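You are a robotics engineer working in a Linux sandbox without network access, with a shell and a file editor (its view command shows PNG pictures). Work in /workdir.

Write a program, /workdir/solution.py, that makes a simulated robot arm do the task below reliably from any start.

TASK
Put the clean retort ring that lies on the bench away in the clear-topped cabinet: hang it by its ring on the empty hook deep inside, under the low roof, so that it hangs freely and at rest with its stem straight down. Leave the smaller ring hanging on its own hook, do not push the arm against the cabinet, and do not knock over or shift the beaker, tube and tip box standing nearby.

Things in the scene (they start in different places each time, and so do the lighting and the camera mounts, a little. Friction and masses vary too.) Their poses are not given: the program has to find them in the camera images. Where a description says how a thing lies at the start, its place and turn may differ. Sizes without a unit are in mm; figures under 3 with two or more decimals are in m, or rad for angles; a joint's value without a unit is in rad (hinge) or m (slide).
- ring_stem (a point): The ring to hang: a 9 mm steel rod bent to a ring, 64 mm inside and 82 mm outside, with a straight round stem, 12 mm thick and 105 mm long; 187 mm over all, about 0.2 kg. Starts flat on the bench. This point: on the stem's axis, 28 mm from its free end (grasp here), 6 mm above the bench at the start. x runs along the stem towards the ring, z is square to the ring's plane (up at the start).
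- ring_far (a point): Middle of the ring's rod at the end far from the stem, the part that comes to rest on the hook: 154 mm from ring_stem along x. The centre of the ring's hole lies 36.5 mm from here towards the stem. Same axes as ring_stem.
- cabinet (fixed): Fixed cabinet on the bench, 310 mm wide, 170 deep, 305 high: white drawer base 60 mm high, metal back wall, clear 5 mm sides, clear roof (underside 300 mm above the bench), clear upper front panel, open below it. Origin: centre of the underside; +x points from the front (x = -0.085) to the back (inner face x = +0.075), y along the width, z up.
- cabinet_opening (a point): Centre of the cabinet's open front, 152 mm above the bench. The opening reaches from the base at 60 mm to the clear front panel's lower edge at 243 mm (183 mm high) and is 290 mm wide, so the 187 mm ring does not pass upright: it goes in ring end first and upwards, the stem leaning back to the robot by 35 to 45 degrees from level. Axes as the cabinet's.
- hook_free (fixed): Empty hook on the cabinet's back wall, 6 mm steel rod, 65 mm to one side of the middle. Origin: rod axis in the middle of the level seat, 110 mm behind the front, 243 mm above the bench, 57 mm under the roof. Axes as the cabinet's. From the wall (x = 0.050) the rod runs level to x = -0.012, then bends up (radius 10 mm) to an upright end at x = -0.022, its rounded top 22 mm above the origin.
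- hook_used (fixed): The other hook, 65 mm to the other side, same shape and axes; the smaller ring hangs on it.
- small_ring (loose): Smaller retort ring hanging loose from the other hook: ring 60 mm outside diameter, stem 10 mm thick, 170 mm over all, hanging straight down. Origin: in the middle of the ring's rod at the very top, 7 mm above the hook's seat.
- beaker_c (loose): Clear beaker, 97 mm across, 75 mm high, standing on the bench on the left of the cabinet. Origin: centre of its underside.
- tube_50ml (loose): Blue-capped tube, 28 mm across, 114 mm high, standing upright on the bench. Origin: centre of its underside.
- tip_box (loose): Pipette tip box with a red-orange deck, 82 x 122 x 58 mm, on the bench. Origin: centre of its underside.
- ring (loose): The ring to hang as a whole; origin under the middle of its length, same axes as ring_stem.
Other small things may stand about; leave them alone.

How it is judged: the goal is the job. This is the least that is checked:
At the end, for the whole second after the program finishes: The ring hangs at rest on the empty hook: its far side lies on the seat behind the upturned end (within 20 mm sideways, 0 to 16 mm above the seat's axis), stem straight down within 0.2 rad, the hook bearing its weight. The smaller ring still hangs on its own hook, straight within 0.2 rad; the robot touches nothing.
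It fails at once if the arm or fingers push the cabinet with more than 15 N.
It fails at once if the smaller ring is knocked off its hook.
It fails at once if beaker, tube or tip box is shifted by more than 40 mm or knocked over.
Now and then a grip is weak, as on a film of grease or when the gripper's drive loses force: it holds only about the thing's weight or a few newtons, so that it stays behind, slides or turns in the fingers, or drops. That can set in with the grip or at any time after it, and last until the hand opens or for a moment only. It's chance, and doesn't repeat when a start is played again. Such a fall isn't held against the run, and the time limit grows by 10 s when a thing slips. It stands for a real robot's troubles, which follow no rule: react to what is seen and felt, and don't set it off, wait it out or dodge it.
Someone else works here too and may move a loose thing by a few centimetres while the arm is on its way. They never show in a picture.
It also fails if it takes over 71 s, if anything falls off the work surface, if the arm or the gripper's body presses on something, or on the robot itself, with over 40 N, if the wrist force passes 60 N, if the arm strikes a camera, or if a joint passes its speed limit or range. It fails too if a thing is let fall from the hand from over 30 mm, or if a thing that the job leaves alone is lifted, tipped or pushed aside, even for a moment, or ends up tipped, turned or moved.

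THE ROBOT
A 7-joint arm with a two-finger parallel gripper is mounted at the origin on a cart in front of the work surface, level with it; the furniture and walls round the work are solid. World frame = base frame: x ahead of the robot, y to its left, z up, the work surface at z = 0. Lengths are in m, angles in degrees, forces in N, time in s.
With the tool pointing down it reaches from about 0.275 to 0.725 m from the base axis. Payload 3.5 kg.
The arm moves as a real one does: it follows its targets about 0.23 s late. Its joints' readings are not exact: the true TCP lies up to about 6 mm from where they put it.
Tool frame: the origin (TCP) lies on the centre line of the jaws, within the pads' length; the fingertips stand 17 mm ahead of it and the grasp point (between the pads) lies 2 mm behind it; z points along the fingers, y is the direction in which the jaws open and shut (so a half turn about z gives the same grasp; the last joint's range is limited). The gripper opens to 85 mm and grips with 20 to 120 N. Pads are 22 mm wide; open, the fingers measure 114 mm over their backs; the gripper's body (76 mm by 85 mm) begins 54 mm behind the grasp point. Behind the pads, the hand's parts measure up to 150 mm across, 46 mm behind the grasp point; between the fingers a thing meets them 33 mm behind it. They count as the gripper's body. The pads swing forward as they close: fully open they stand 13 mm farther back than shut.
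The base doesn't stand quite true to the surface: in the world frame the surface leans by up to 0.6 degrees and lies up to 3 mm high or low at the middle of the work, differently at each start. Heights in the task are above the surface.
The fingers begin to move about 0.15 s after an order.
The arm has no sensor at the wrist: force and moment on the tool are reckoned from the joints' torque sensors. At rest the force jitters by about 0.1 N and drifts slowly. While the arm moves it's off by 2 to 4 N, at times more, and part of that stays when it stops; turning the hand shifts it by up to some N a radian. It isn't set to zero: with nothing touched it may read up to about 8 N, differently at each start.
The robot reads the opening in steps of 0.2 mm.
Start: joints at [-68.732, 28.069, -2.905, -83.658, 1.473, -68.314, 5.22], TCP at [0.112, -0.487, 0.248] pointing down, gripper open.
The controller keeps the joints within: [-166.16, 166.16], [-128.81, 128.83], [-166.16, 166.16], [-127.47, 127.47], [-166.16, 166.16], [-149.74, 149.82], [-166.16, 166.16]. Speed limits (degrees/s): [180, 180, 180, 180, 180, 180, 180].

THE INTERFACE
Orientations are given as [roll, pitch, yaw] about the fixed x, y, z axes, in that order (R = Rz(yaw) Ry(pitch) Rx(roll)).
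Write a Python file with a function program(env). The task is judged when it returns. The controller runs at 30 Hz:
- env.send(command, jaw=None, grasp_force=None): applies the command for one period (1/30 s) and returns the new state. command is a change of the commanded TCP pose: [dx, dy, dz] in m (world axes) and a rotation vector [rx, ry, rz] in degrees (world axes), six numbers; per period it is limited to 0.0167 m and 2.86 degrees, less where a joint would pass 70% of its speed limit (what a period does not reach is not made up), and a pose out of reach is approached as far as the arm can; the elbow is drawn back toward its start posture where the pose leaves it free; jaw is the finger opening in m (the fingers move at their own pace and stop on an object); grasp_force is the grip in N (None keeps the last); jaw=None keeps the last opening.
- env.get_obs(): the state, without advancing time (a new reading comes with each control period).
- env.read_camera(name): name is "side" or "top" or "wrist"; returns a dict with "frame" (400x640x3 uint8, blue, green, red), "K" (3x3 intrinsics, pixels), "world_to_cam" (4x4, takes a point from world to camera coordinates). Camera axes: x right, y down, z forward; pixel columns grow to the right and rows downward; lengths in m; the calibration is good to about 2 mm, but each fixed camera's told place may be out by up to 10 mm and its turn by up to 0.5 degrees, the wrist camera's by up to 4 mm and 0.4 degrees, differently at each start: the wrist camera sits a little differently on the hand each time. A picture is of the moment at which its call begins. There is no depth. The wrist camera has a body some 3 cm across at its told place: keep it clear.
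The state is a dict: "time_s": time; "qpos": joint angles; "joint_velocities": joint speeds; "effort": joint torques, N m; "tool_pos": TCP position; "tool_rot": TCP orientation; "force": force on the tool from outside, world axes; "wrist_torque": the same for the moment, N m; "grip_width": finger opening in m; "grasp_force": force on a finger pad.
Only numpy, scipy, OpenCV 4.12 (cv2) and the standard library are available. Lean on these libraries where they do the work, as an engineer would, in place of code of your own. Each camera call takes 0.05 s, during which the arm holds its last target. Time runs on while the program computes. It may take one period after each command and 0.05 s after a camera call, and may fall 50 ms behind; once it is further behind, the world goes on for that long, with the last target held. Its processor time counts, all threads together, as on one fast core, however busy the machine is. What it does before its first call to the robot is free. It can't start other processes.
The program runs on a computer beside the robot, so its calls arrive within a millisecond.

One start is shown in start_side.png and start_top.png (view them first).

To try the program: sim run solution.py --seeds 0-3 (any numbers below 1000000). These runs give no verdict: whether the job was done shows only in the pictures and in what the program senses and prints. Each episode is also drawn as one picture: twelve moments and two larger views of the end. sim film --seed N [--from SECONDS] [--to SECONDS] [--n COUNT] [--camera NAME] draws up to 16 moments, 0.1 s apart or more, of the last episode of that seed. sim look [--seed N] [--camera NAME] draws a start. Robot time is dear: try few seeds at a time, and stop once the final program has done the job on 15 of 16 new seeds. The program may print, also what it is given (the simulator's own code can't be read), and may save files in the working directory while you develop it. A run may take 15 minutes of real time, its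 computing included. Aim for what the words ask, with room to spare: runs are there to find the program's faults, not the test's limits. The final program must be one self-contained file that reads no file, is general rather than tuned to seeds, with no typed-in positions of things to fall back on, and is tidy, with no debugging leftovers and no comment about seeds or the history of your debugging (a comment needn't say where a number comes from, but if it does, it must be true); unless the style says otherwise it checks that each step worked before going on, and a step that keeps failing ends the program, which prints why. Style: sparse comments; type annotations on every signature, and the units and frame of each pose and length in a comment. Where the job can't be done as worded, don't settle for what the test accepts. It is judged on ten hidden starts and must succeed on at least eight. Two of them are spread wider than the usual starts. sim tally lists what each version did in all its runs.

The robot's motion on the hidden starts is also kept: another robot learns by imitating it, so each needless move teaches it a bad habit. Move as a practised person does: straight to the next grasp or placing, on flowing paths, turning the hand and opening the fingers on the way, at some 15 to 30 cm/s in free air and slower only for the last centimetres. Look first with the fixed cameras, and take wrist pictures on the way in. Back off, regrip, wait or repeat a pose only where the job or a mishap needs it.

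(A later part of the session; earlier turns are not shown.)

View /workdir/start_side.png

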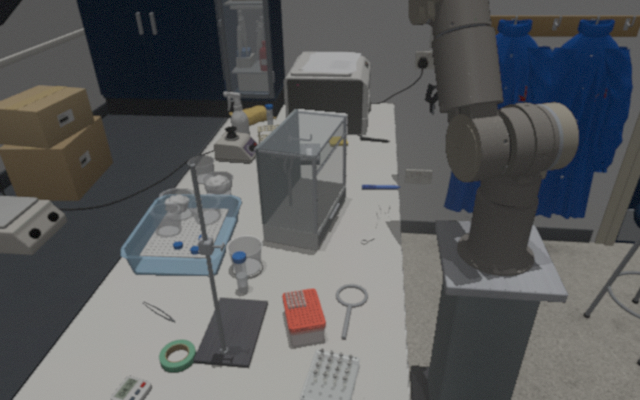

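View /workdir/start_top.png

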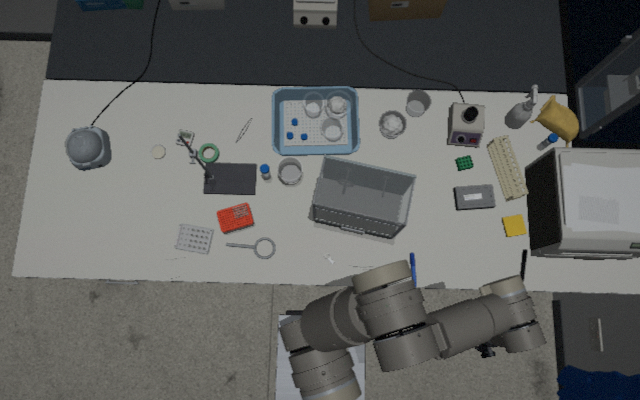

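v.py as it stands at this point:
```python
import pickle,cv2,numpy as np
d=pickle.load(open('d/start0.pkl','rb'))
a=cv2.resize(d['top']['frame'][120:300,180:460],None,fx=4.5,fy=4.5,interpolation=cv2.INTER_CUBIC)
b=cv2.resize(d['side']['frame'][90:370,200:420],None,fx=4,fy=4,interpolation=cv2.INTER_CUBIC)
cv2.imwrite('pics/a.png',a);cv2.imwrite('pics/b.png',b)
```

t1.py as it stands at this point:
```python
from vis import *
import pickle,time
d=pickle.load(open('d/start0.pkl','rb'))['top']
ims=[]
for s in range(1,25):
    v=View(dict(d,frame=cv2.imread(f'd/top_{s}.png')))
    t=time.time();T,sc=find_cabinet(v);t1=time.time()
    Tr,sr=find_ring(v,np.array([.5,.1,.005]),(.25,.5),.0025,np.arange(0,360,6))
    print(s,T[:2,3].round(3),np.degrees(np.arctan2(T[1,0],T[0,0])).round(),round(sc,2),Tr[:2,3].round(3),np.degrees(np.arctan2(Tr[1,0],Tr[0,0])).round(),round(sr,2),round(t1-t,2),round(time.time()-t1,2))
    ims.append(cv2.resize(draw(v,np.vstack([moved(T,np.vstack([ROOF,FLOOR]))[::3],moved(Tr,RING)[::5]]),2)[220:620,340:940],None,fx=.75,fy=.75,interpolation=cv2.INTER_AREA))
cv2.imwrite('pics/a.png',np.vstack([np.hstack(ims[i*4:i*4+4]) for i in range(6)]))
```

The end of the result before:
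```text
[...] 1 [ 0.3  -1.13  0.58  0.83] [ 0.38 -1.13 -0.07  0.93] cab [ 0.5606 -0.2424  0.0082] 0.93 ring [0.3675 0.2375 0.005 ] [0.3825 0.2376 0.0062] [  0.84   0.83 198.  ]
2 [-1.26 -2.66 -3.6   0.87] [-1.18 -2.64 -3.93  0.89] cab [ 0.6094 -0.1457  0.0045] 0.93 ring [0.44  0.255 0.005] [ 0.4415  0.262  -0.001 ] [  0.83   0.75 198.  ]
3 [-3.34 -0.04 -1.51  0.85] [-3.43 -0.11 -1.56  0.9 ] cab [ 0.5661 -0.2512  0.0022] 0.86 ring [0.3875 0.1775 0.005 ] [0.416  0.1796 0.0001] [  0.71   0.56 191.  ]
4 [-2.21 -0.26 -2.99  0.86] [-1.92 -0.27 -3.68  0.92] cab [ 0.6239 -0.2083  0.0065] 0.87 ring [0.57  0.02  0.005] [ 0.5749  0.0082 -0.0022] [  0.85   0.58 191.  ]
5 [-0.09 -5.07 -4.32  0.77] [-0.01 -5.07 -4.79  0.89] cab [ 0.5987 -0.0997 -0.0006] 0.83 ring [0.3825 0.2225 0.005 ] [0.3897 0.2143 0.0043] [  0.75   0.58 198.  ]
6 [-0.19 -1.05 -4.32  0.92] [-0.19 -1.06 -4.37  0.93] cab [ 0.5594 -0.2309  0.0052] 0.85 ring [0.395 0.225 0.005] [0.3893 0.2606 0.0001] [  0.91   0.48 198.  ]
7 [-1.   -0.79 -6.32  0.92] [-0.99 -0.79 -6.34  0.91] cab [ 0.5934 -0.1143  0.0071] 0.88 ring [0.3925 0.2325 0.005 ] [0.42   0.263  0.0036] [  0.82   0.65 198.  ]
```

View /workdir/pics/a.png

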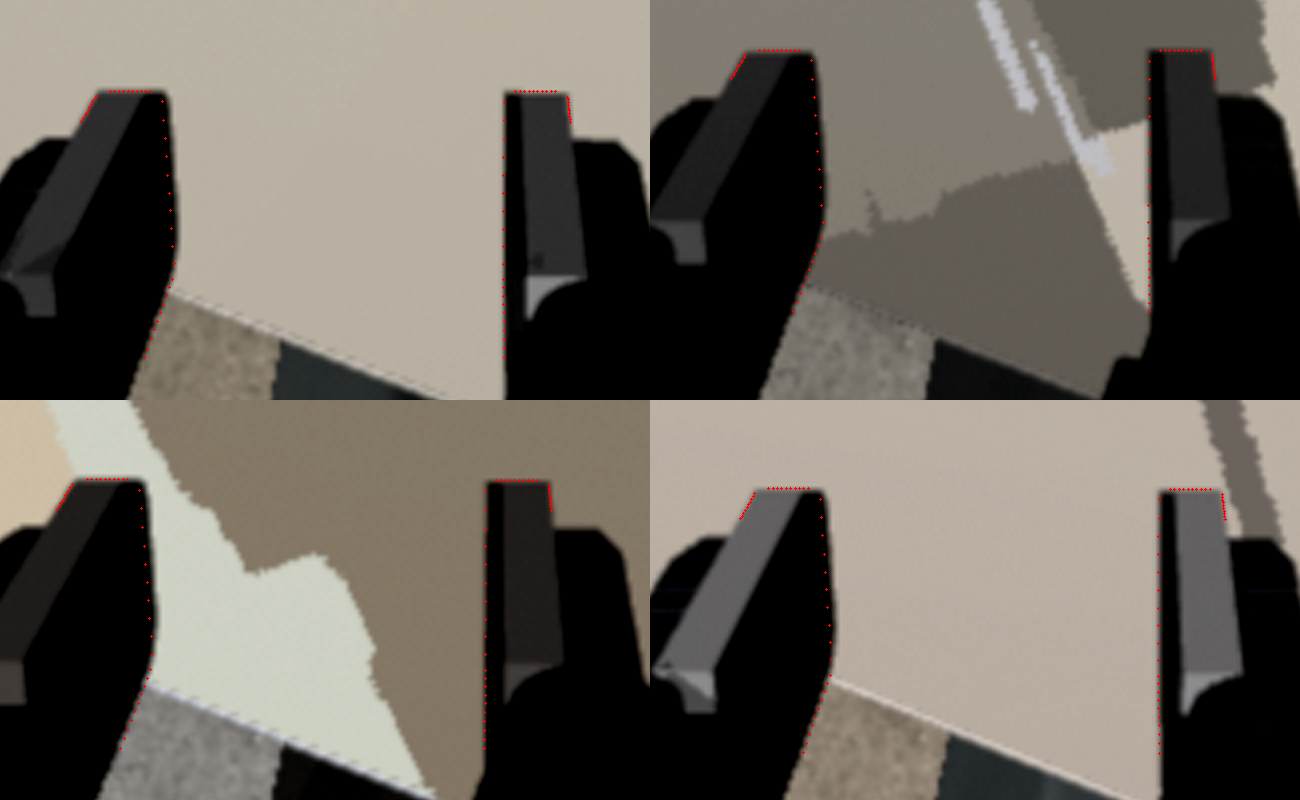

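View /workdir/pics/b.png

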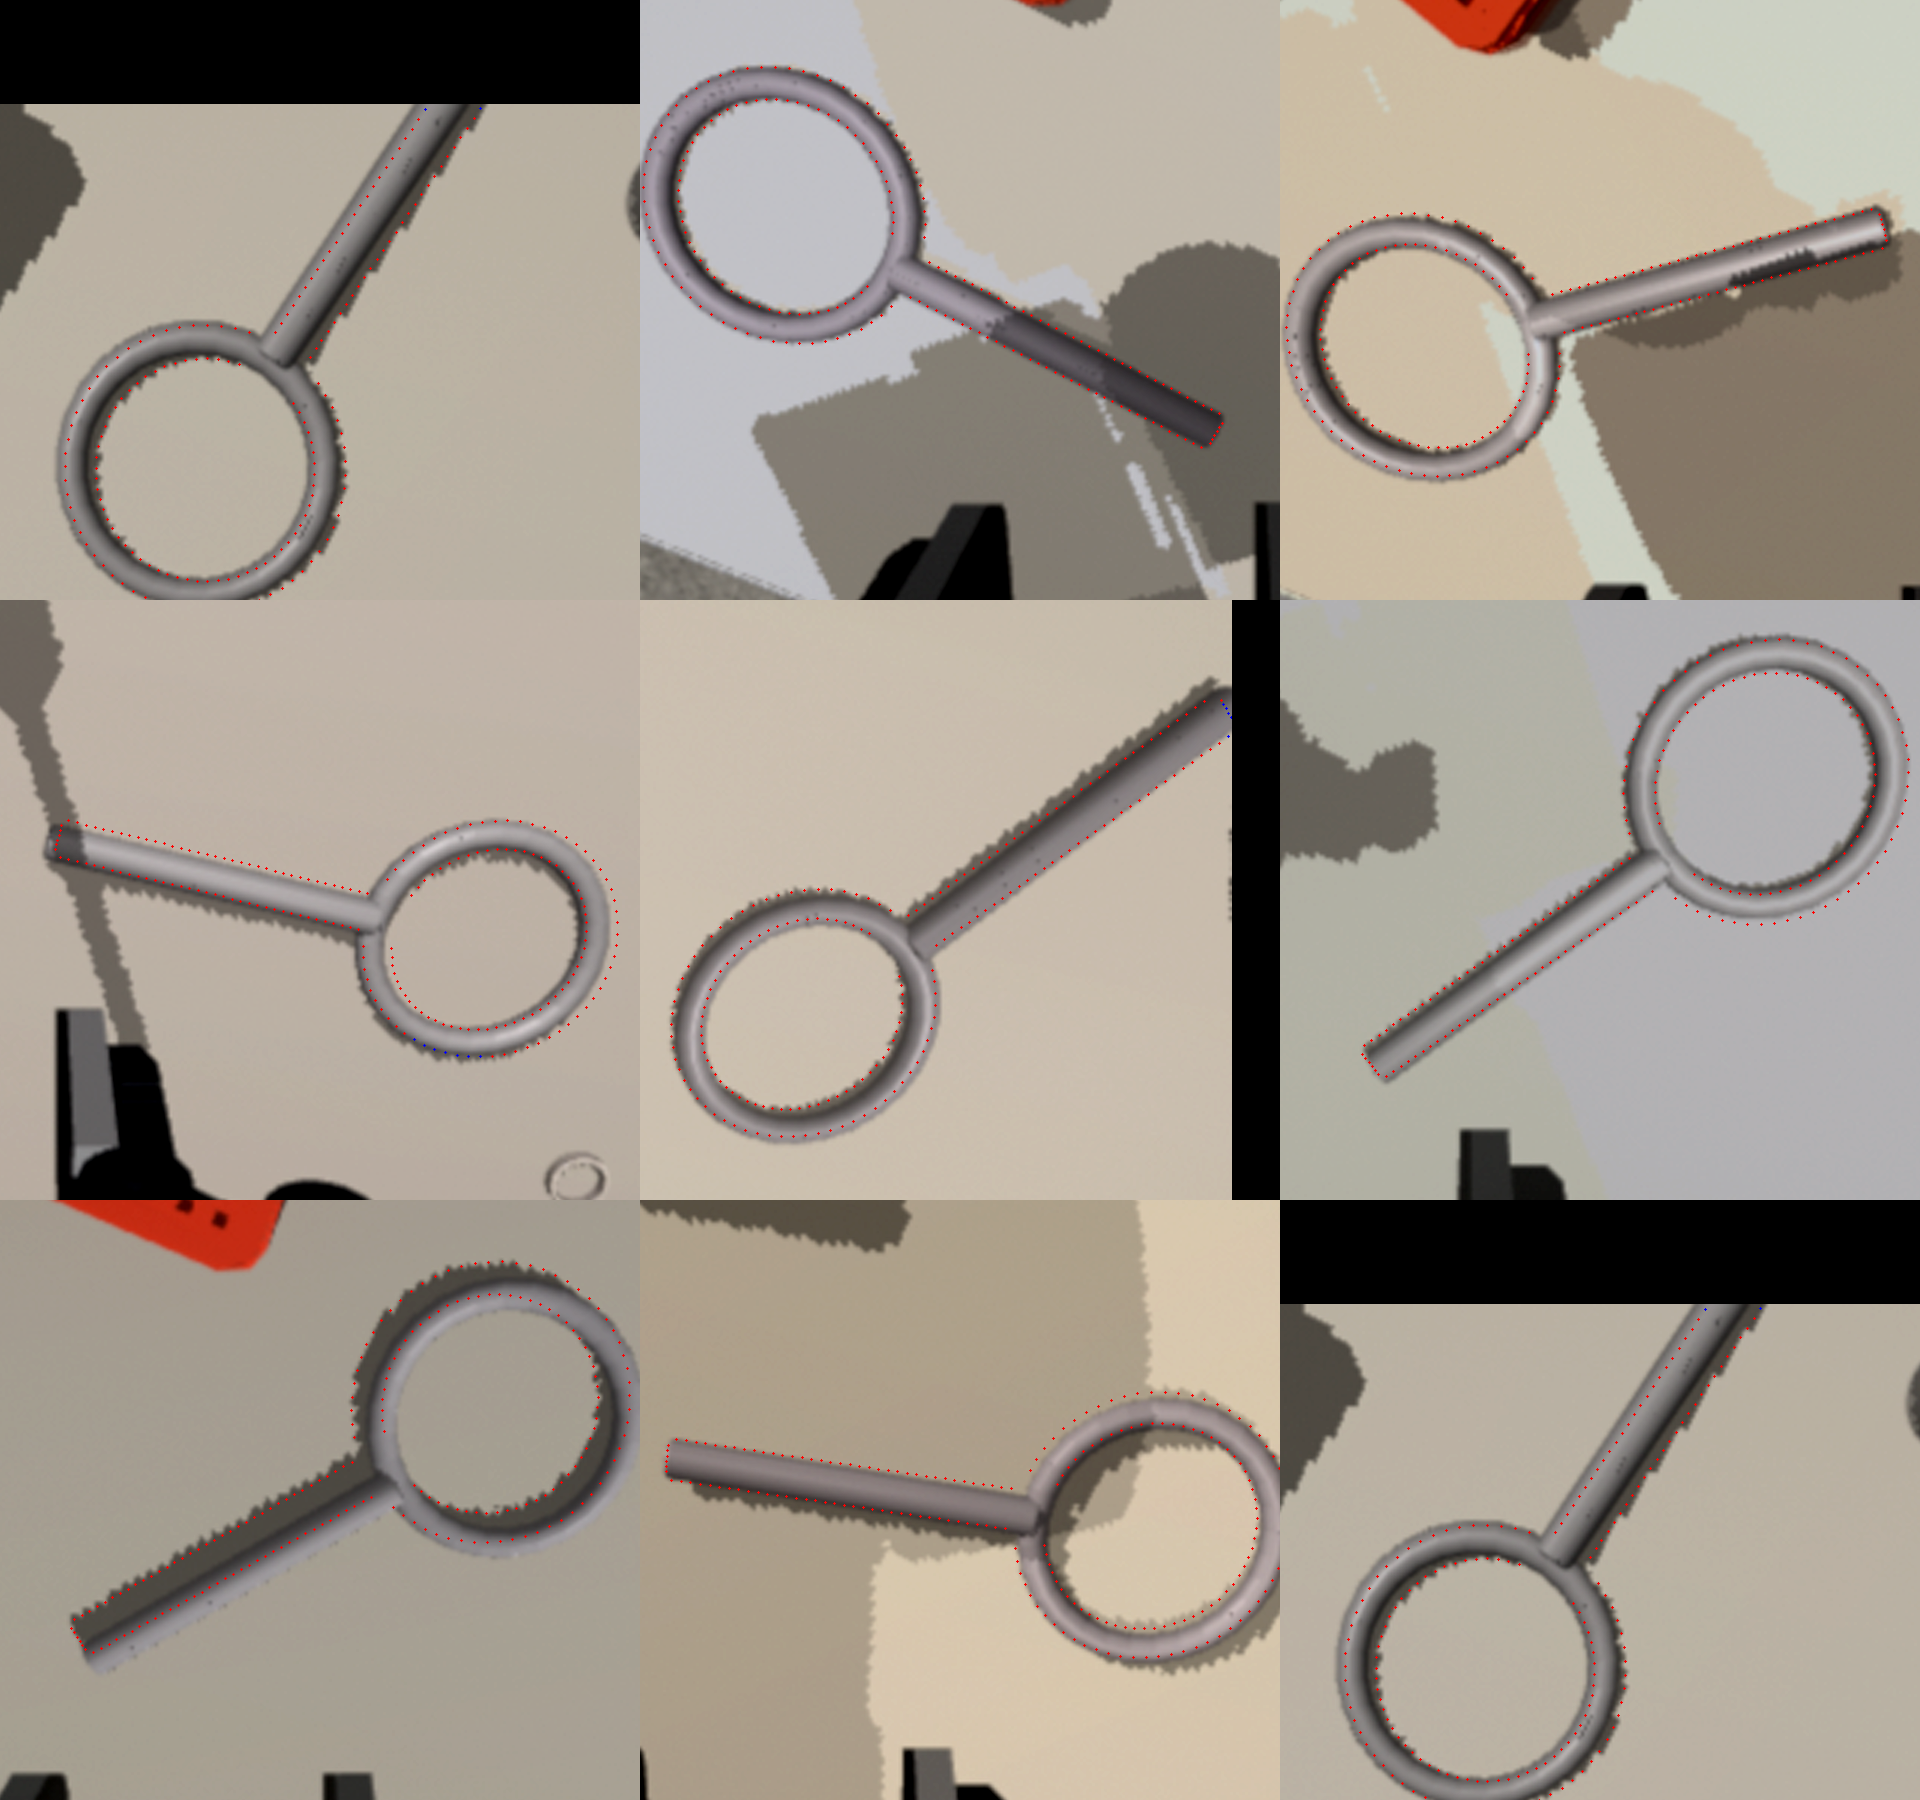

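```bash
cd /workdir; cat > t6.py <<'E'
import pickle,cv2,numpy as np
rows=[]
for n in range(8):
    log,pics=pickle.load(open(f'd/look{n}.pkl','rb'))
    r=[]
    for im in (pics[4][1]['wrist']['frame'][:300], cv2.resize(pics[0][1]['top']['frame'][170:290,180:340],(400,300)),cv2.resize(pics[0][1]['side']['frame'][240:360,260:420],(400,300))):
        l=np.log(cv2.GaussianBlur(im.astype(np.float32),(0,0),.8)+10)
        for c in ([l[...,0]-l[...,1]] if im.shape[1]==400 else [l[...,0]-l[...,1],l[...,0]+.6*l[...,2]-1.6*l[...,1]]):
            r.append(np.clip(100+(c-np.median(c))*900,0,255).astype(np.uint8))
    rows.append(cv2.resize(np.hstack(r),None,fx=.8,fy=.8,interpolation=cv2.INTER_AREA))
cv2.imwrite('pics/a.png',np.vstack(rows))
E
python3 t6.py
```

View /workdir/pics/a.png

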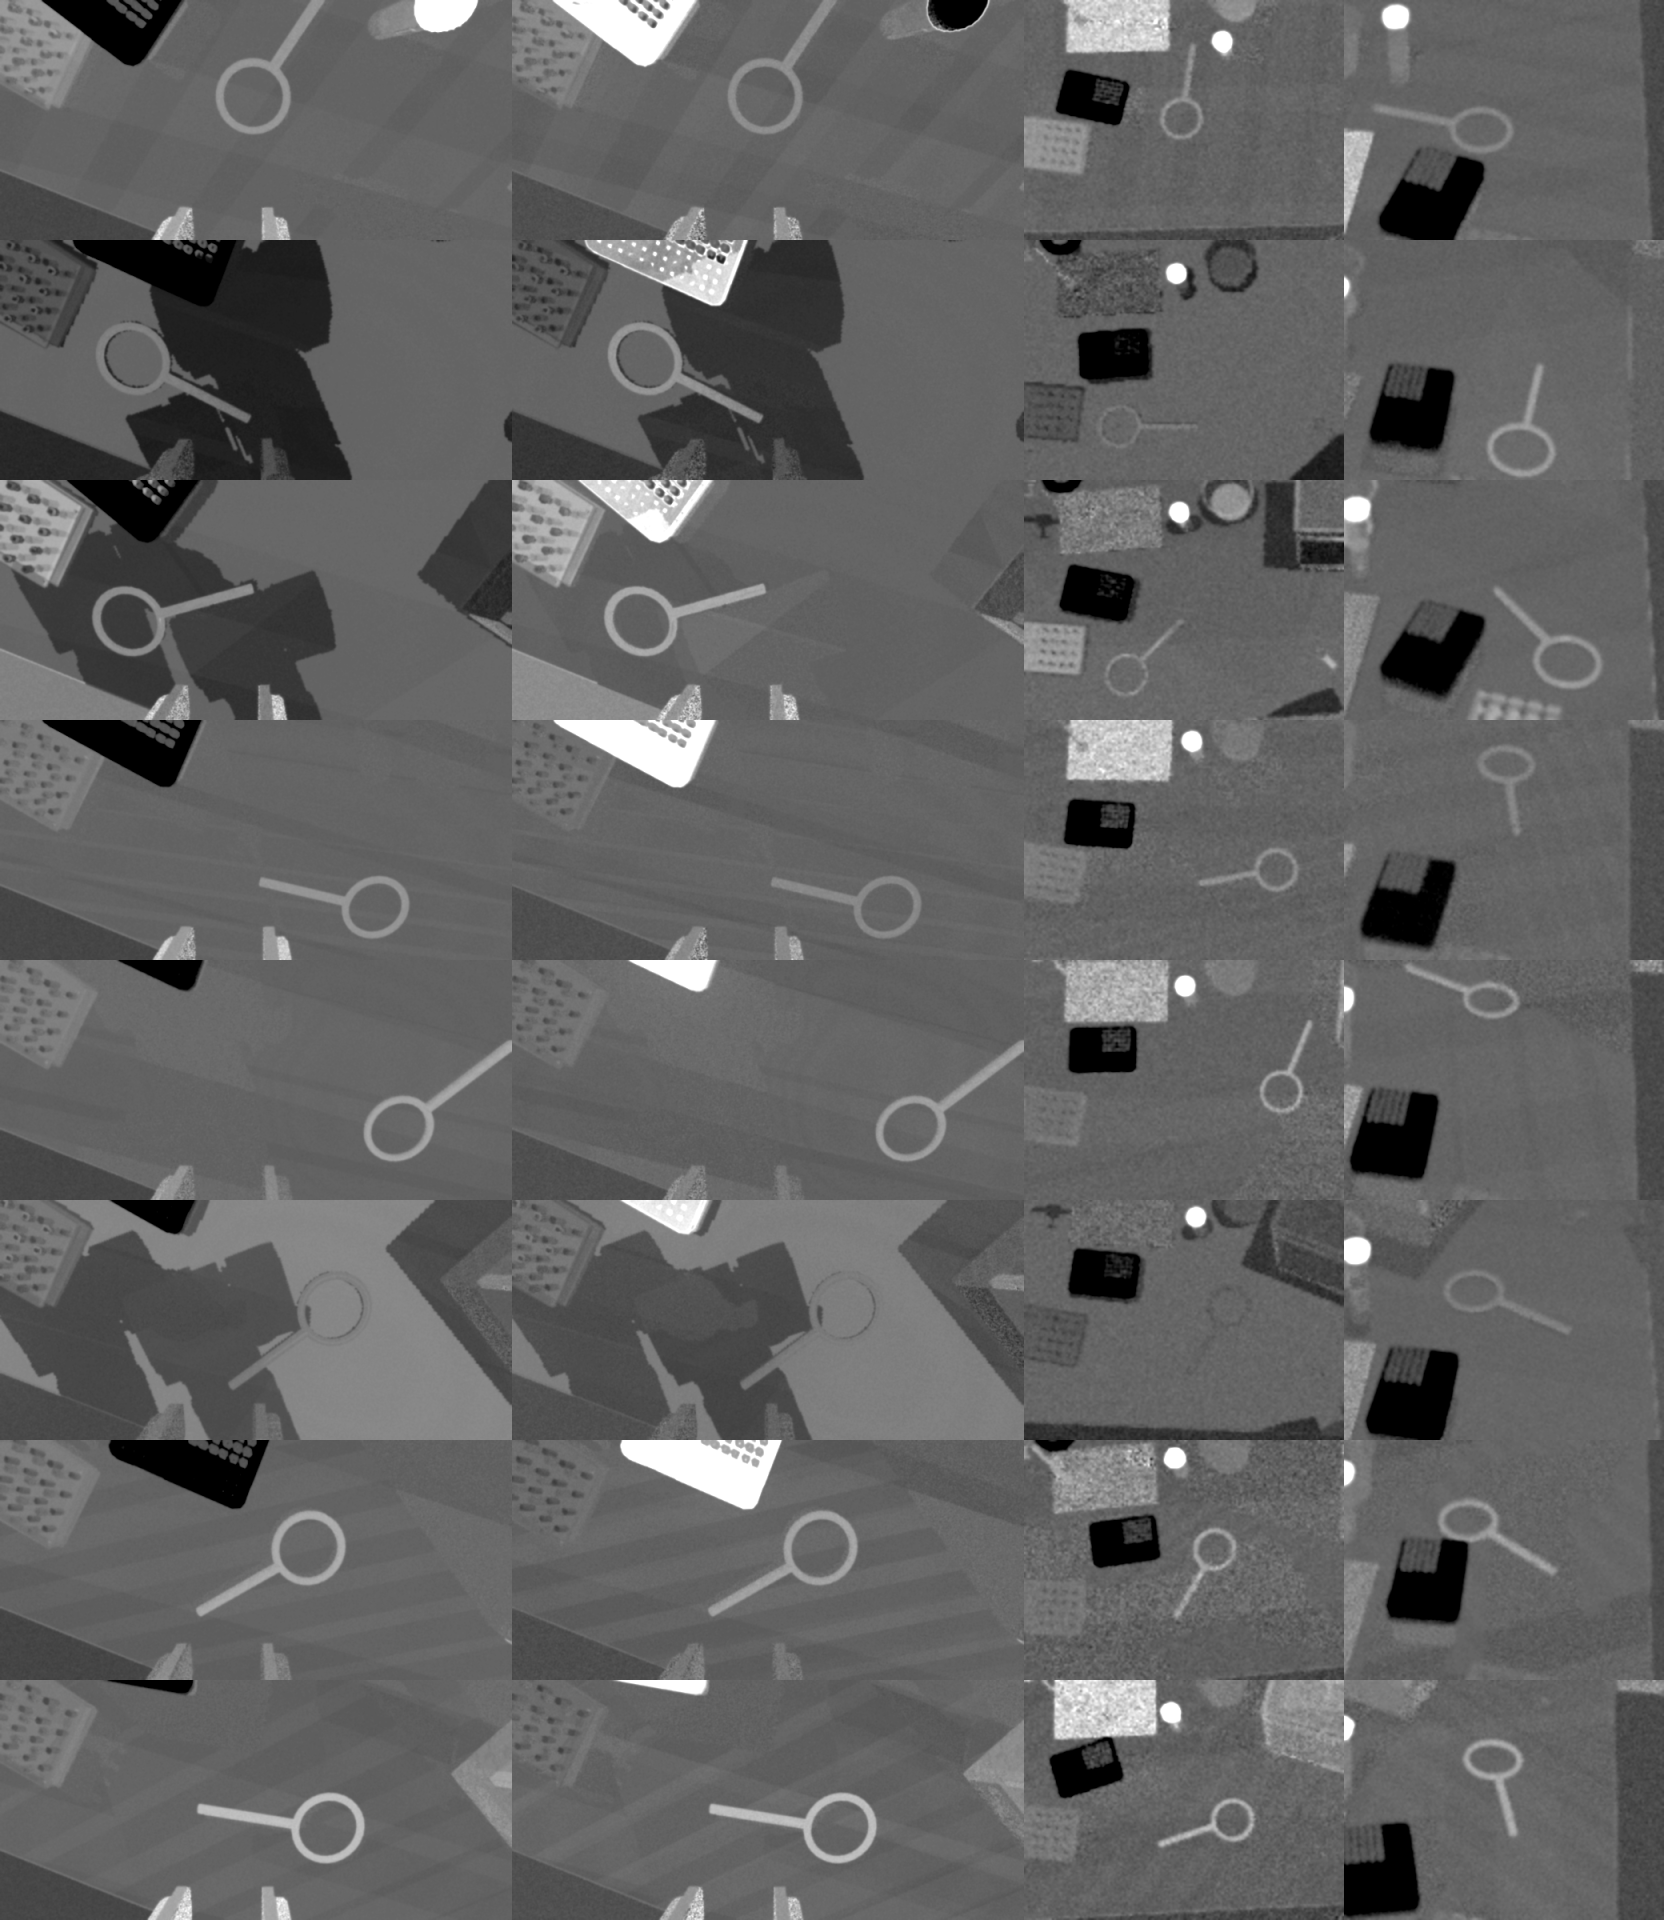

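```bash
cd /workdir; time (for s in $(seq 25 130); do p=$(sim look --seed $s --camera top | awk '{print $2}'); mv $p d/top_$s.png; done); rm -f pics/look_*; sim tally | tail -4
```

```text
version 2, probe2.py: 1 runs, on seeds 0; peak wrist force 41 N, highest fall 0 mm, largest shift of a thing to be left alone 0 mm
version 3, probe2.py: 1 runs, on seeds 0; peak wrist force 1 N, highest fall 0 mm, largest shift of a thing to be left alone 0 mm
version 4, probe3.py: 8 runs, on seeds 2,4,8,11,14-15,20,23; peak wrist force 1 N, highest fall 0 mm, largest shift of a thing to be left alone 0 mm
The program as it stands hasn't run.

real	5m53.898s
user	0m3.643s
sys	0m1.111s
```

```bash
cd /workdir; cat > part1.py <<'E'
"""Pick the retort ring off the bench and hang it on the cabinet's empty hook.

Lengths are in m, angles in degrees, forces in N and times in s, unless a comment says otherwise.
A pose is a 4x4 matrix that takes points from a thing's own frame to the world (robot base) frame.
The ring's frame is that of ring_stem: x along the stem towards the hoop, z square to the hoop.
"""
from __future__ import annotations

from collections.abc import Callable, Sequence
from dataclasses import dataclass
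from typing import Any

import cv2
import numpy as np
from numpy.typing import ArrayLike, NDArray
from scipy.optimize import least_squares
from scipy.spatial.transform import Rotation
from scipy.stats import binom

Array = NDArray[np.float64]
cv2.setNumThreads(1)


class Failure(Exception):
    """The job cannot go on."""


# ---------------------------------------------------------------- geometry

def pose(xyz: ArrayLike = (0, 0, 0), axes: str = "z", angles: ArrayLike = 0.0) -> Array:
    """Pose from a position (m) and Euler angles (degrees)."""
    T = np.eye(4)
    T[:3, :3] = Rotation.from_euler(axes, angles, degrees=True).as_matrix()
    T[:3, 3] = xyz
    return T


def apply(T: Array, points: ArrayLike) -> Array:
    return np.asarray(points) @ T[:3, :3].T + T[:3, 3]


def yaw_of(T: Array) -> float:
    return float(np.degrees(np.arctan2(T[1, 0], T[0, 0])))


def wrap(angle: float) -> float:
    return (angle + 180) % 360 - 180


# An edge model has one row per outline sample: point (m), tangent, signed rod radius (m) and the
# sign of the image's slope across the edge (0: either).
def outline(points: Array, tangents: Array, radius: float, slope: int) -> Array:
    sides = [(radius, -slope), (-radius, slope)] if radius else [(0.0, slope)]
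    return np.vstack([np.c_[points, tangents, np.tile(side, (len(points), 1))] for side in sides])


def line(a: ArrayLike, b: ArrayLike, n: int, radius: float = 0.0, slope: int = 0) -> Array:
    span = np.subtract(b, a)
    return outline(np.linspace(a, b, n), np.tile(span / np.linalg.norm(span), (n, 1)), radius, slope)


def circle(centre: ArrayLike, size: float, n: int, radius: float = 0.0, slope: int = 0) -> Array:
    a = np.linspace(0.3, 2 * np.pi - 0.3, n)
    points = np.add(centre, size * np.c_[-np.cos(a), np.sin(a), 0 * a])
    return outline(points, np.c_[np.sin(a), np.cos(a), 0 * a], radius, slope)


def mirrored(model: Array) -> Array:
    """The model together with its mirror image in y."""
    return np.vstack([model, model * (1, -1, 1, -1, 1, -1, 1, 1)])


def moved(T: Array, model: Array) -> Array:
    return np.c_[apply(T, model[:, :3]), model[:, 3:6] @ T[:3, :3].T, model[:, 6:]]


# Ring frame, m.
STEM_HEIGHT = 0.006
FAR = np.array([0.154, 0.0, 0.0])
HOOP_CENTRE = np.array([0.1175, 0.0, 0.0])
HOOP = circle(HOOP_CENTRE, 0.0365, 44, 0.0045, 1)
STEM_END = line((-0.028, 0.004, 0), (-0.028, -0.004, 0), 10, 0.0, -1)
STEM = np.vstack([line((-0.026, 0, 0), (0.074, 0, 0), 36, 0.006, 1), STEM_END])
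RING = np.vstack([HOOP, STEM])

# Cabinet frame, m.
FRONT_X, WALL_X, HALF_WIDTH, FLOOR_Z, PANEL_Z, ROOF_Z = -0.085, 0.075, 0.155, 0.060, 0.243, 0.300
SEAT_X, HOOK_Y, SEAT_Z = 0.025, 0.065, 0.243
ROOF = np.vstack([line((x, -0.15, 0.305), (x, 0.15, 0.305), 60) for x in (FRONT_X, -FRONT_X)]
                 + [mirrored(line((-0.08, HALF_WIDTH, 0.305), (0.08, HALF_WIDTH, 0.305), 32))])
FLOOR = np.vstack([line((x, -0.15, FLOOR_Z), (x, 0.15, FLOOR_Z), 60) for x in (FRONT_X, WALL_X)])
BACK_WALL = np.vstack([
    line((WALL_X, -0.135, ROOF_Z), (WALL_X, 0.135, ROOF_Z), 40, 0.0, -1),
    line((WALL_X, 0.14, FLOOR_Z), (WALL_X, -0.14, FLOOR_Z), 40, 0.0, -1),
    mirrored(line((WALL_X, HALF_WIDTH, 0.27), (WALL_X, HALF_WIDTH, 0.07), 25, 0.0, -1)),
    mirrored(line((0.068, HOOK_Y, SEAT_Z), (0.04, HOOK_Y, SEAT_Z), 14, 0.003, 1))])


# ---------------------------------------------------------------- vision

def sample(image: NDArray, uv: Array, how: int = cv2.INTER_LINEAR) -> NDArray:
    return cv2.remap(image, np.clip(uv, -1e4, 1e4).astype(np.float32), None, how)


class View:
    """One picture, as brightness ("light") and as blueness ("tint", which shadows hardly change)."""

    def __init__(self, frame: NDArray, K: Array, world_to_cam: Array) -> None:
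        self.frame, self.K, self.T = frame, np.asarray(K), np.asarray(world_to_cam)
        blue, green, red = cv2.split(cv2.GaussianBlur(frame.astype(np.float32), (0, 0), 0.8) + 10)
        self.channels = {"light": (blue + green + red) / 3 + 20, "tint": (blue / green) ** 4}
        self.mask = np.zeros(frame.shape[:2], np.uint8)
        self.mask[3:-3, 3:-3] = 1

    def project(self, points: Array) -> Array:
        """Pixels of world points (m)."""
        c = apply(self.T, points) @ self.K.T
        return c[:, :2] / np.maximum(c[:, 2:], 1e-3)

    def edges(self, model: Array) -> tuple[Array, Array, Array, NDArray]:
        """Per sample: pixel, image normal, pixels moved along it per m of world shift, visibility."""
        c = apply(self.T, model[:, :3])
        side = np.cross(model[:, 3:6] @ self.T[:3, :3].T, c)
        side /= np.linalg.norm(side, axis=1, keepdims=True) + 1e-12
        c += side * model[:, 6:7]
        depth = np.maximum(c[:, 2:], 1e-3)
        uv = (c @ self.K.T)[:, :2] / depth
        normal = side[:, :2] / (np.linalg.norm(side[:, :2], axis=1, keepdims=True) + 1e-12)
        gain = np.c_[normal, -(normal * c[:, :2]).sum(1, keepdims=True) / depth] * self.K[0, 0] / depth
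        seen = (sample(self.mask, uv[:, None], cv2.INTER_NEAREST)[:, 0] > 0) & (c[:, 2] > 0.02)
        return uv, normal, gain @ self.T[:3, :3], seen

    def match(self, model: Array, channel: str, reach: int) -> tuple[Array, Array, Array, NDArray]:
        """Offsets (pixels) and strengths (0 to 1) of the image edges near each sample."""
        uv, normal, gain, seen = self.edges(model)
        across = uv[:, None] + np.arange(-reach - 2, reach + 3)[:, None] * normal[:, None]
        along = normal[:, None, ::-1] * (-1.3, 1.3)
        profile = sum(sample(self.channels[channel], across + k * along) for k in (-1, 0, 1))
        slope = (profile[:, 2:] - profile[:, :-2]) / (2 * profile.mean(1, keepdims=True) + 1e-6)
        slope = np.where(model[:, 7:] == 0, np.abs(slope), np.maximum(slope * model[:, 7:], 0))
        a, b, c = slope[:, :-2], slope[:, 1:-1], slope[:, 2:]
        peak = (b > a) & (b >= c) & seen[:, None]
        offset = np.arange(-reach, reach + 1) + peak * 0.5 * (a - c) / np.minimum(a - 2 * b + c, -1e-6)
        return offset, peak * b**2 / (b**2 + 0.02**2), gain, seen

    def support(self, model: Array, channel: str, slack: float = 1.3) -> float:
        """Share of the visible samples that lie within slack (pixels) of an image edge."""
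        offset, strength, _, seen = self.match(model, channel, int(slack) + 1)
        return float((strength * (np.abs(offset) < slack)).max(1).sum() / max(seen.sum(), 20))


def unsigned(model: Array) -> Array:
    return np.c_[model[:, :7], np.zeros(len(model))]


def fit(views: Sequence[View], model: Array, channel: str, start: Array, sigma: ArrayLike,
        widths: Sequence[float]) -> Array:
    """Pose that lays the model on the image edges, searched over shrinking widths (pixels).

    sigma: how far it may stray from the start, in world x, y, z (m) and about them (rad).
    """
    T, stiffness = start.copy(), 1 / np.square(sigma)
    for width in widths:
        placed = moved(T, model)
        strayed = np.r_[T[:3, 3] - start[:3, 3], Rotation.from_matrix(T[:3, :3] @ start[:3, :3].T).as_rotvec()]
        H, b = np.diag(stiffness), -stiffness * strayed
        for view in views:
            offset, strength, gain, _ = view.match(placed, channel, int(2 * width) + 1)
            weight = strength * np.exp(-0.5 * (offset / width) ** 2) / 4
            offset = offset[np.arange(len(offset)), weight.argmax(1)]
            J = np.c_[gain, np.cross(placed[:, :3] - T[:3, 3], gain)]
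            H += J.T @ (J * weight.max(1, keepdims=True))
            b += J.T @ (weight.max(1) * offset)
        step = np.linalg.solve(H, b)
        T[:3, 3] += step[:3]
        T[:3, :3] = Rotation.from_rotvec(step[3:]).as_matrix() @ T[:3, :3]
    return T


class Plan:
    """A view's edge directions, redrawn from above on a level plane (centre, half sizes, step: world, m)."""

    def __init__(self, view: View, centre: ArrayLike, half: ArrayLike, step: float, tint: bool = False) -> None:
        self.corner, self.step, self.tint = np.subtract(centre, np.r_[half, 0]), step, tint
        grid = np.c_[np.diag([step, step, 0, 0])[:, :2], np.r_[self.corner, 1]]
        size = tuple(int(2 * h / step) + 1 for h in half)

        def warp(image: NDArray, how: int = cv2.INTER_LINEAR) -> NDArray:
            return cv2.warpPerspective(image, view.K @ view.T[:3] @ grid, size, flags=how | cv2.WARP_INVERSE_MAP)

        def gradient(channel: str, floor: float) -> tuple[NDArray, NDArray]:
            image = cv2.GaussianBlur(np.log(warp(view.channels[channel]) + 1e-3), (0, 0), 0.7)
            gx, gy = (cv2.Sobel(image, cv2.CV_32F, *order, scale=0.125) for order in ((1, 0), (0, 1)))
            scale = valid / np.sqrt(gx**2 + gy**2 + floor**2)
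            return gx * scale, gy * scale

        valid = cv2.erode(warp(view.mask, cv2.INTER_NEAREST), np.ones((7, 7), np.uint8))
        gx, gy = gradient("light", 0.015)
        self.field = np.dstack([gx**2 - gy**2, 2 * gx * gy, *(gradient("tint", 0.025) if tint else ())])

    def pattern(self, model: Array) -> tuple[Array, Array]:
        """Where the model's edges lie (cells) and the field expected there."""
        nx, ny = -model[:, 4], model[:, 3]
        expected = np.c_[nx**2 - ny**2, 2 * nx * ny]
        if self.tint:
            expected = np.c_[0.4 * expected, 0.6 * np.c_[nx, ny] * model[:, 7:]]
        return (model[:, :2] + np.c_[nx, ny] * model[:, 6:7]) / self.step, expected / len(model)

    def scan(self, model: Array) -> NDArray:
        """How well the model matches (at most 1) with its origin in each cell."""
        cells, expected = self.pattern(model)
        cells = np.rint(cells).astype(int)
        low, high = np.minimum(cells.min(0), 0), np.maximum(cells.max(0), 0)
        kernel = np.zeros((*(high - low + 1)[::-1], expected.shape[1]), np.float32)
        np.add.at(kernel, tuple((cells - low).T[::-1]), expected)
        padded = cv2.copyMakeBorder(self.field, -low[1], high[1], -low[0], high[0], cv2.BORDER_CONSTANT)
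        return cv2.matchTemplate(padded, kernel, cv2.TM_CCORR)

    def place(self, cell: ArrayLike) -> Array:
        """World point (m) of a cell (column, row)."""
        return self.corner + np.r_[cell, 0] * self.step


def find_cabinet(top: View) -> Array:
    """Rough pose of the cabinet, searched for over the bench in reach."""
    plans = [(Plan(top, (0.62, 0, model[0, 2]), (0.3, 0.62), 0.005), model) for model in (ROOF, FLOOR)]
    found = []
    for yaw in np.arange(-51.0, 52.0, 3.0):
        _, peak, _, cell = cv2.minMaxLoc(sum(plan.scan(moved(pose(angles=yaw), m)) for plan, m in plans))
        found.append((peak / 2, pose(plans[0][0].place(cell) * (1, 1, 0), "z", yaw)))
    score, cabinet = max(found, key=lambda f: f[0])
    if score < 0.4:
        raise Failure("the cabinet is not to be seen")
    return cabinet


def ring_candidates(view: View, height: float) -> list[tuple[float, Array]]:
    """Scores and poses of the likeliest rings lying at a height (world z, m), anywhere in reach."""
    plan = Plan(view, (0.48, 0, height), (0.28, 0.62), 0.0025, tint=True)
    about_hoop = pose(-HOOP_CENTRE)
    hoops = plan.scan(moved(about_hoop, HOOP))
    yaws = np.arange(0.0, 360.0, 2.0)
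    cells, expected = map(np.array, zip(*(plan.pattern(moved(pose(angles=y) @ about_hoop, STEM)) for y in yaws)))
    found = []
    for _ in range(8):
        _, peak, _, cell = cv2.minMaxLoc(hoops)
        cv2.circle(hoops, cell, 8, 0, -1)
        stems = (sample(plan.field, cells + cell) * expected).sum((1, 2))
        found.append(((peak + stems.max()) / 2, pose(plan.place(cell), "z", yaws[stems.argmax()]) @ about_hoop))
    return found


def find_ring(views: Sequence[View], height: float) -> Array | None:
    """Rough pose of the ring lying at a height (world z, m); views that agree back each other up."""
    found = [(score, T, k) for k, view in enumerate(views) for score, T in ring_candidates(view, height)]

    def backed(candidate: tuple[float, Array, int]) -> float:
        score, T, k = candidate
        return score + 0.5 * max([s for s, U, j in found if j != k and abs(wrap(yaw_of(U) - yaw_of(T))) < 12
                                  and np.linalg.norm(U[:3, 3] - T[:3, 3]) < 0.04], default=0.0)

    best = max(found, key=backed)
    return best[1] if backed(best) > 0.42 else None


@dataclass
class Block:
    """Upright obstacle: pose of its underside's centre; half sizes, corner radius and height (m)."""
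    T: Array
    half: tuple[float, float]
    radius: float
    height: float

    def distance(self, points: Array) -> Array:
        """Signed distance (m) of world points."""
        local = (points - self.T[:3, 3]) @ self.T[:3, :3]
        q = np.abs(local[..., :2]) - self.half
        beside = np.linalg.norm(np.maximum(q, 0), axis=-1) + np.minimum(q.max(-1), 0) - self.radius
        above = local[..., 2] - self.height
        return np.hypot(np.maximum(beside, 0), np.maximum(above, 0)) + np.minimum(np.maximum(beside, above), 0)


def find_neighbours(top: View) -> list[Block]:
    """The tip box and tubes, by their colours, and the beaker, by its rim."""
    blue, green, red = cv2.split(top.frame.astype(np.float32))
    camera = np.linalg.inv(top.T)
    blocks = []
    for mask, height, widths in ((red > 1.8 * green + 10, 0.058, (0.06, 0.16)),
                                 ((blue > 2.2 * red + 10) & (green > red), 0.114, (0.02, 0.05))):
        for contour in cv2.findContours(mask.astype(np.uint8), cv2.RETR_EXTERNAL, cv2.CHAIN_APPROX_NONE)[0]:
            rays = np.c_[contour[:, 0], np.ones(len(contour))] @ (camera[:3, :3] @ np.linalg.inv(top.K)).T
            points = camera[:3, 3] + rays * (height - camera[2, 3]) / rays[:, 2:]
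            centre, size, yaw = cv2.minAreaRect(points[:, :2].astype(np.float32))
            if widths[0] < min(size) and max(size) < widths[1]:
                shape = ((size[0] / 2 + 0.002, size[1] / 2 + 0.002), 0.0) if height < 0.1 else ((0.0, 0.0), 0.017)
                blocks.append(Block(pose((*centre, 0), "z", yaw), *shape, height))
    plans = [Plan(top, (0.55, 0.1, z), (0.2, 0.4), 0.0025) for z in (0.075, 0.003)]
    rims = sum(plan.scan(circle((0, 0, 0), size, 100)) for plan, size in zip(plans, (0.047, 0.041)))
    blocks.append(Block(pose(plans[1].place(cv2.minMaxLoc(rims)[3]) * (1, 1, 0)), (0.0, 0.0), 0.05, 0.075))
    return blocks
E
cat > dv.py <<'E'
import cv2,numpy as np
np.set_printoptions(precision=4,suppress=True,linewidth=170)
def draw(v, m, scale=3, im=None, col=(0,0,255)):
    uv, n, _, seen = v.edges(m)
    if im is None:
        im = cv2.resize(v.frame, None, fx=scale, fy=scale, interpolation=cv2.INTER_CUBIC)
        im = np.clip((im.astype(float)-10)*1.4,0,255).astype(np.uint8)
    for p, s in zip((uv + .5) * scale - .5, seen):
        if np.abs(p).max()<1e4: cv2.circle(im, tuple(np.rint(p).astype(int)), 1, col if s else (255, 0, 0), -1)
    return im
def sheet(ims,n,path='pics/a.png'):
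    ims=list(ims)+[0*ims[0]]*(-len(ims)%n)
    cv2.imwrite(path,np.vstack([np.hstack(ims[i:i+n]) for i in range(0,len(ims),n)]))
E
cat > t7.py <<'E'
from part1 import *
from dv import *
import pickle,time
d=pickle.load(open('d/start0.pkl','rb'))['top']
ims=[];out={}
for s in range(1,131):
    v=View(cv2.imread(f'd/top_{s}.png'),d['K'],d['world_to_cam'])
    t=time.process_time();T=find_cabinet(v);t1=time.process_time()
    c=sorted(ring_candidates(v,.006),key=lambda f:-f[0]);Tr=c[0][1];t2=time.process_time();B=find_neighbours(v)
    if s<4 or c[0][0]<.55 or c[1][0]>.35:print(s,np.round([c[0][0],c[1][0]],2),np.round([t1-t,t2-t1,time.process_time()-t2],2))
    out[s]=(T,Tr,B)
    M=[moved(T,ROOF)[::4],moved(Tr,RING)[::5]]
    for b in B:
        M.append(moved(b.T,circle((0,0,b.height),b.radius,16)) if b.radius else moved(b.T,np.vstack([line((x*b.half[0],-b.half[1],b.height),(x*b.half[0],b.half[1],b.height),5) for x in (-1,1)])))
    ims.append(cv2.resize(draw(v,np.vstack(M),2,col=(0,255,0))[260:580,400:880],None,fx=.62,fy=.62,interpolation=cv2.INTER_AREA))
pickle.dump(out,open('d/survey.pkl','wb'))
sheet(ims[:66],6);sheet(ims[66:],6,'pics/b.png')
E
python3 t7.py
```

View /workdir/pics/a.png

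```text
1 [0.79 0.32] [0.25 0.05 0.02]
2 [0.73 0.29] [0.24 0.05 0.02]
3 [0.78 0.28] [0.24 0.04 0.02]
4 [0.61 0.38] [0.24 0.05 0.02]
6 [0.55 0.37] [0.26 0.05 0.02]
13 [0.46 0.22] [0.24 0.04 0.02]
15 [0.43 0.27] [0.25 0.05 0.02]
16 [0.25 0.25] [0.25 0.05 0.02]
22 [0.38 0.29] [0.24 0.05 0.02]
24 [0.39 0.35] [0.25 0.05 0.02]
32 [0.28 0.27] [0.25 0.05 0.02]
34 [0.74 0.36] [0.26 0.05 0.02]
38 [0.26 0.24] [0.24 0.05 0.02]
40 [0.72 0.41] [0.26 0.05 0.02]
41 [0.69 0.37] [0.27 0.05 0.02]
51 [0.39 0.32] [0.25 0.05 0.02]
56 [0.69 0.37] [0.26 0.05 0.02]
59 [0.66 0.43] [0.27 0.05 0.02]
62 [0.33 0.31] [0.28 0.05 0.02]
66 [0.79 0.38] [0.26 0.05 0.02]
76 [0.55 0.27] [0.26 0.05 0.02]
78 [0.81 0.36] [0.26 0.05 0.02]
82 [0.44 0.38] [0.25 0.05 0.02]
83 [0.5  0.35] [0.26 0.05 0.02]
93 [0.43 0.24] [0.26 0.05 0.02]
98 [0.24 0.23] [0.25 0.05 0.02]
103 [0.28 0.28] [0.25 0.05 0.02]
107 [0.54 0.35] [0.25 0.05 0.02]
114 [0.26 0.26] [0.26 0.05 0.02]
115 [0.41 0.38] [0.26 0.05 0.02]
116 [0.64 0.36] [0.26 0.05 0.02]
117 [0.65 0.41] [0.27 0.05 0.02]
120 [0.42 0.41] [0.27 0.05 0.02]
123 [0.59 0.39] [0.28 0.05 0.02]
129 [0.8  0.47] [0.25 0.05 0.02]
130 [0.6  0.38] [0.26 0.05 0.02]
```

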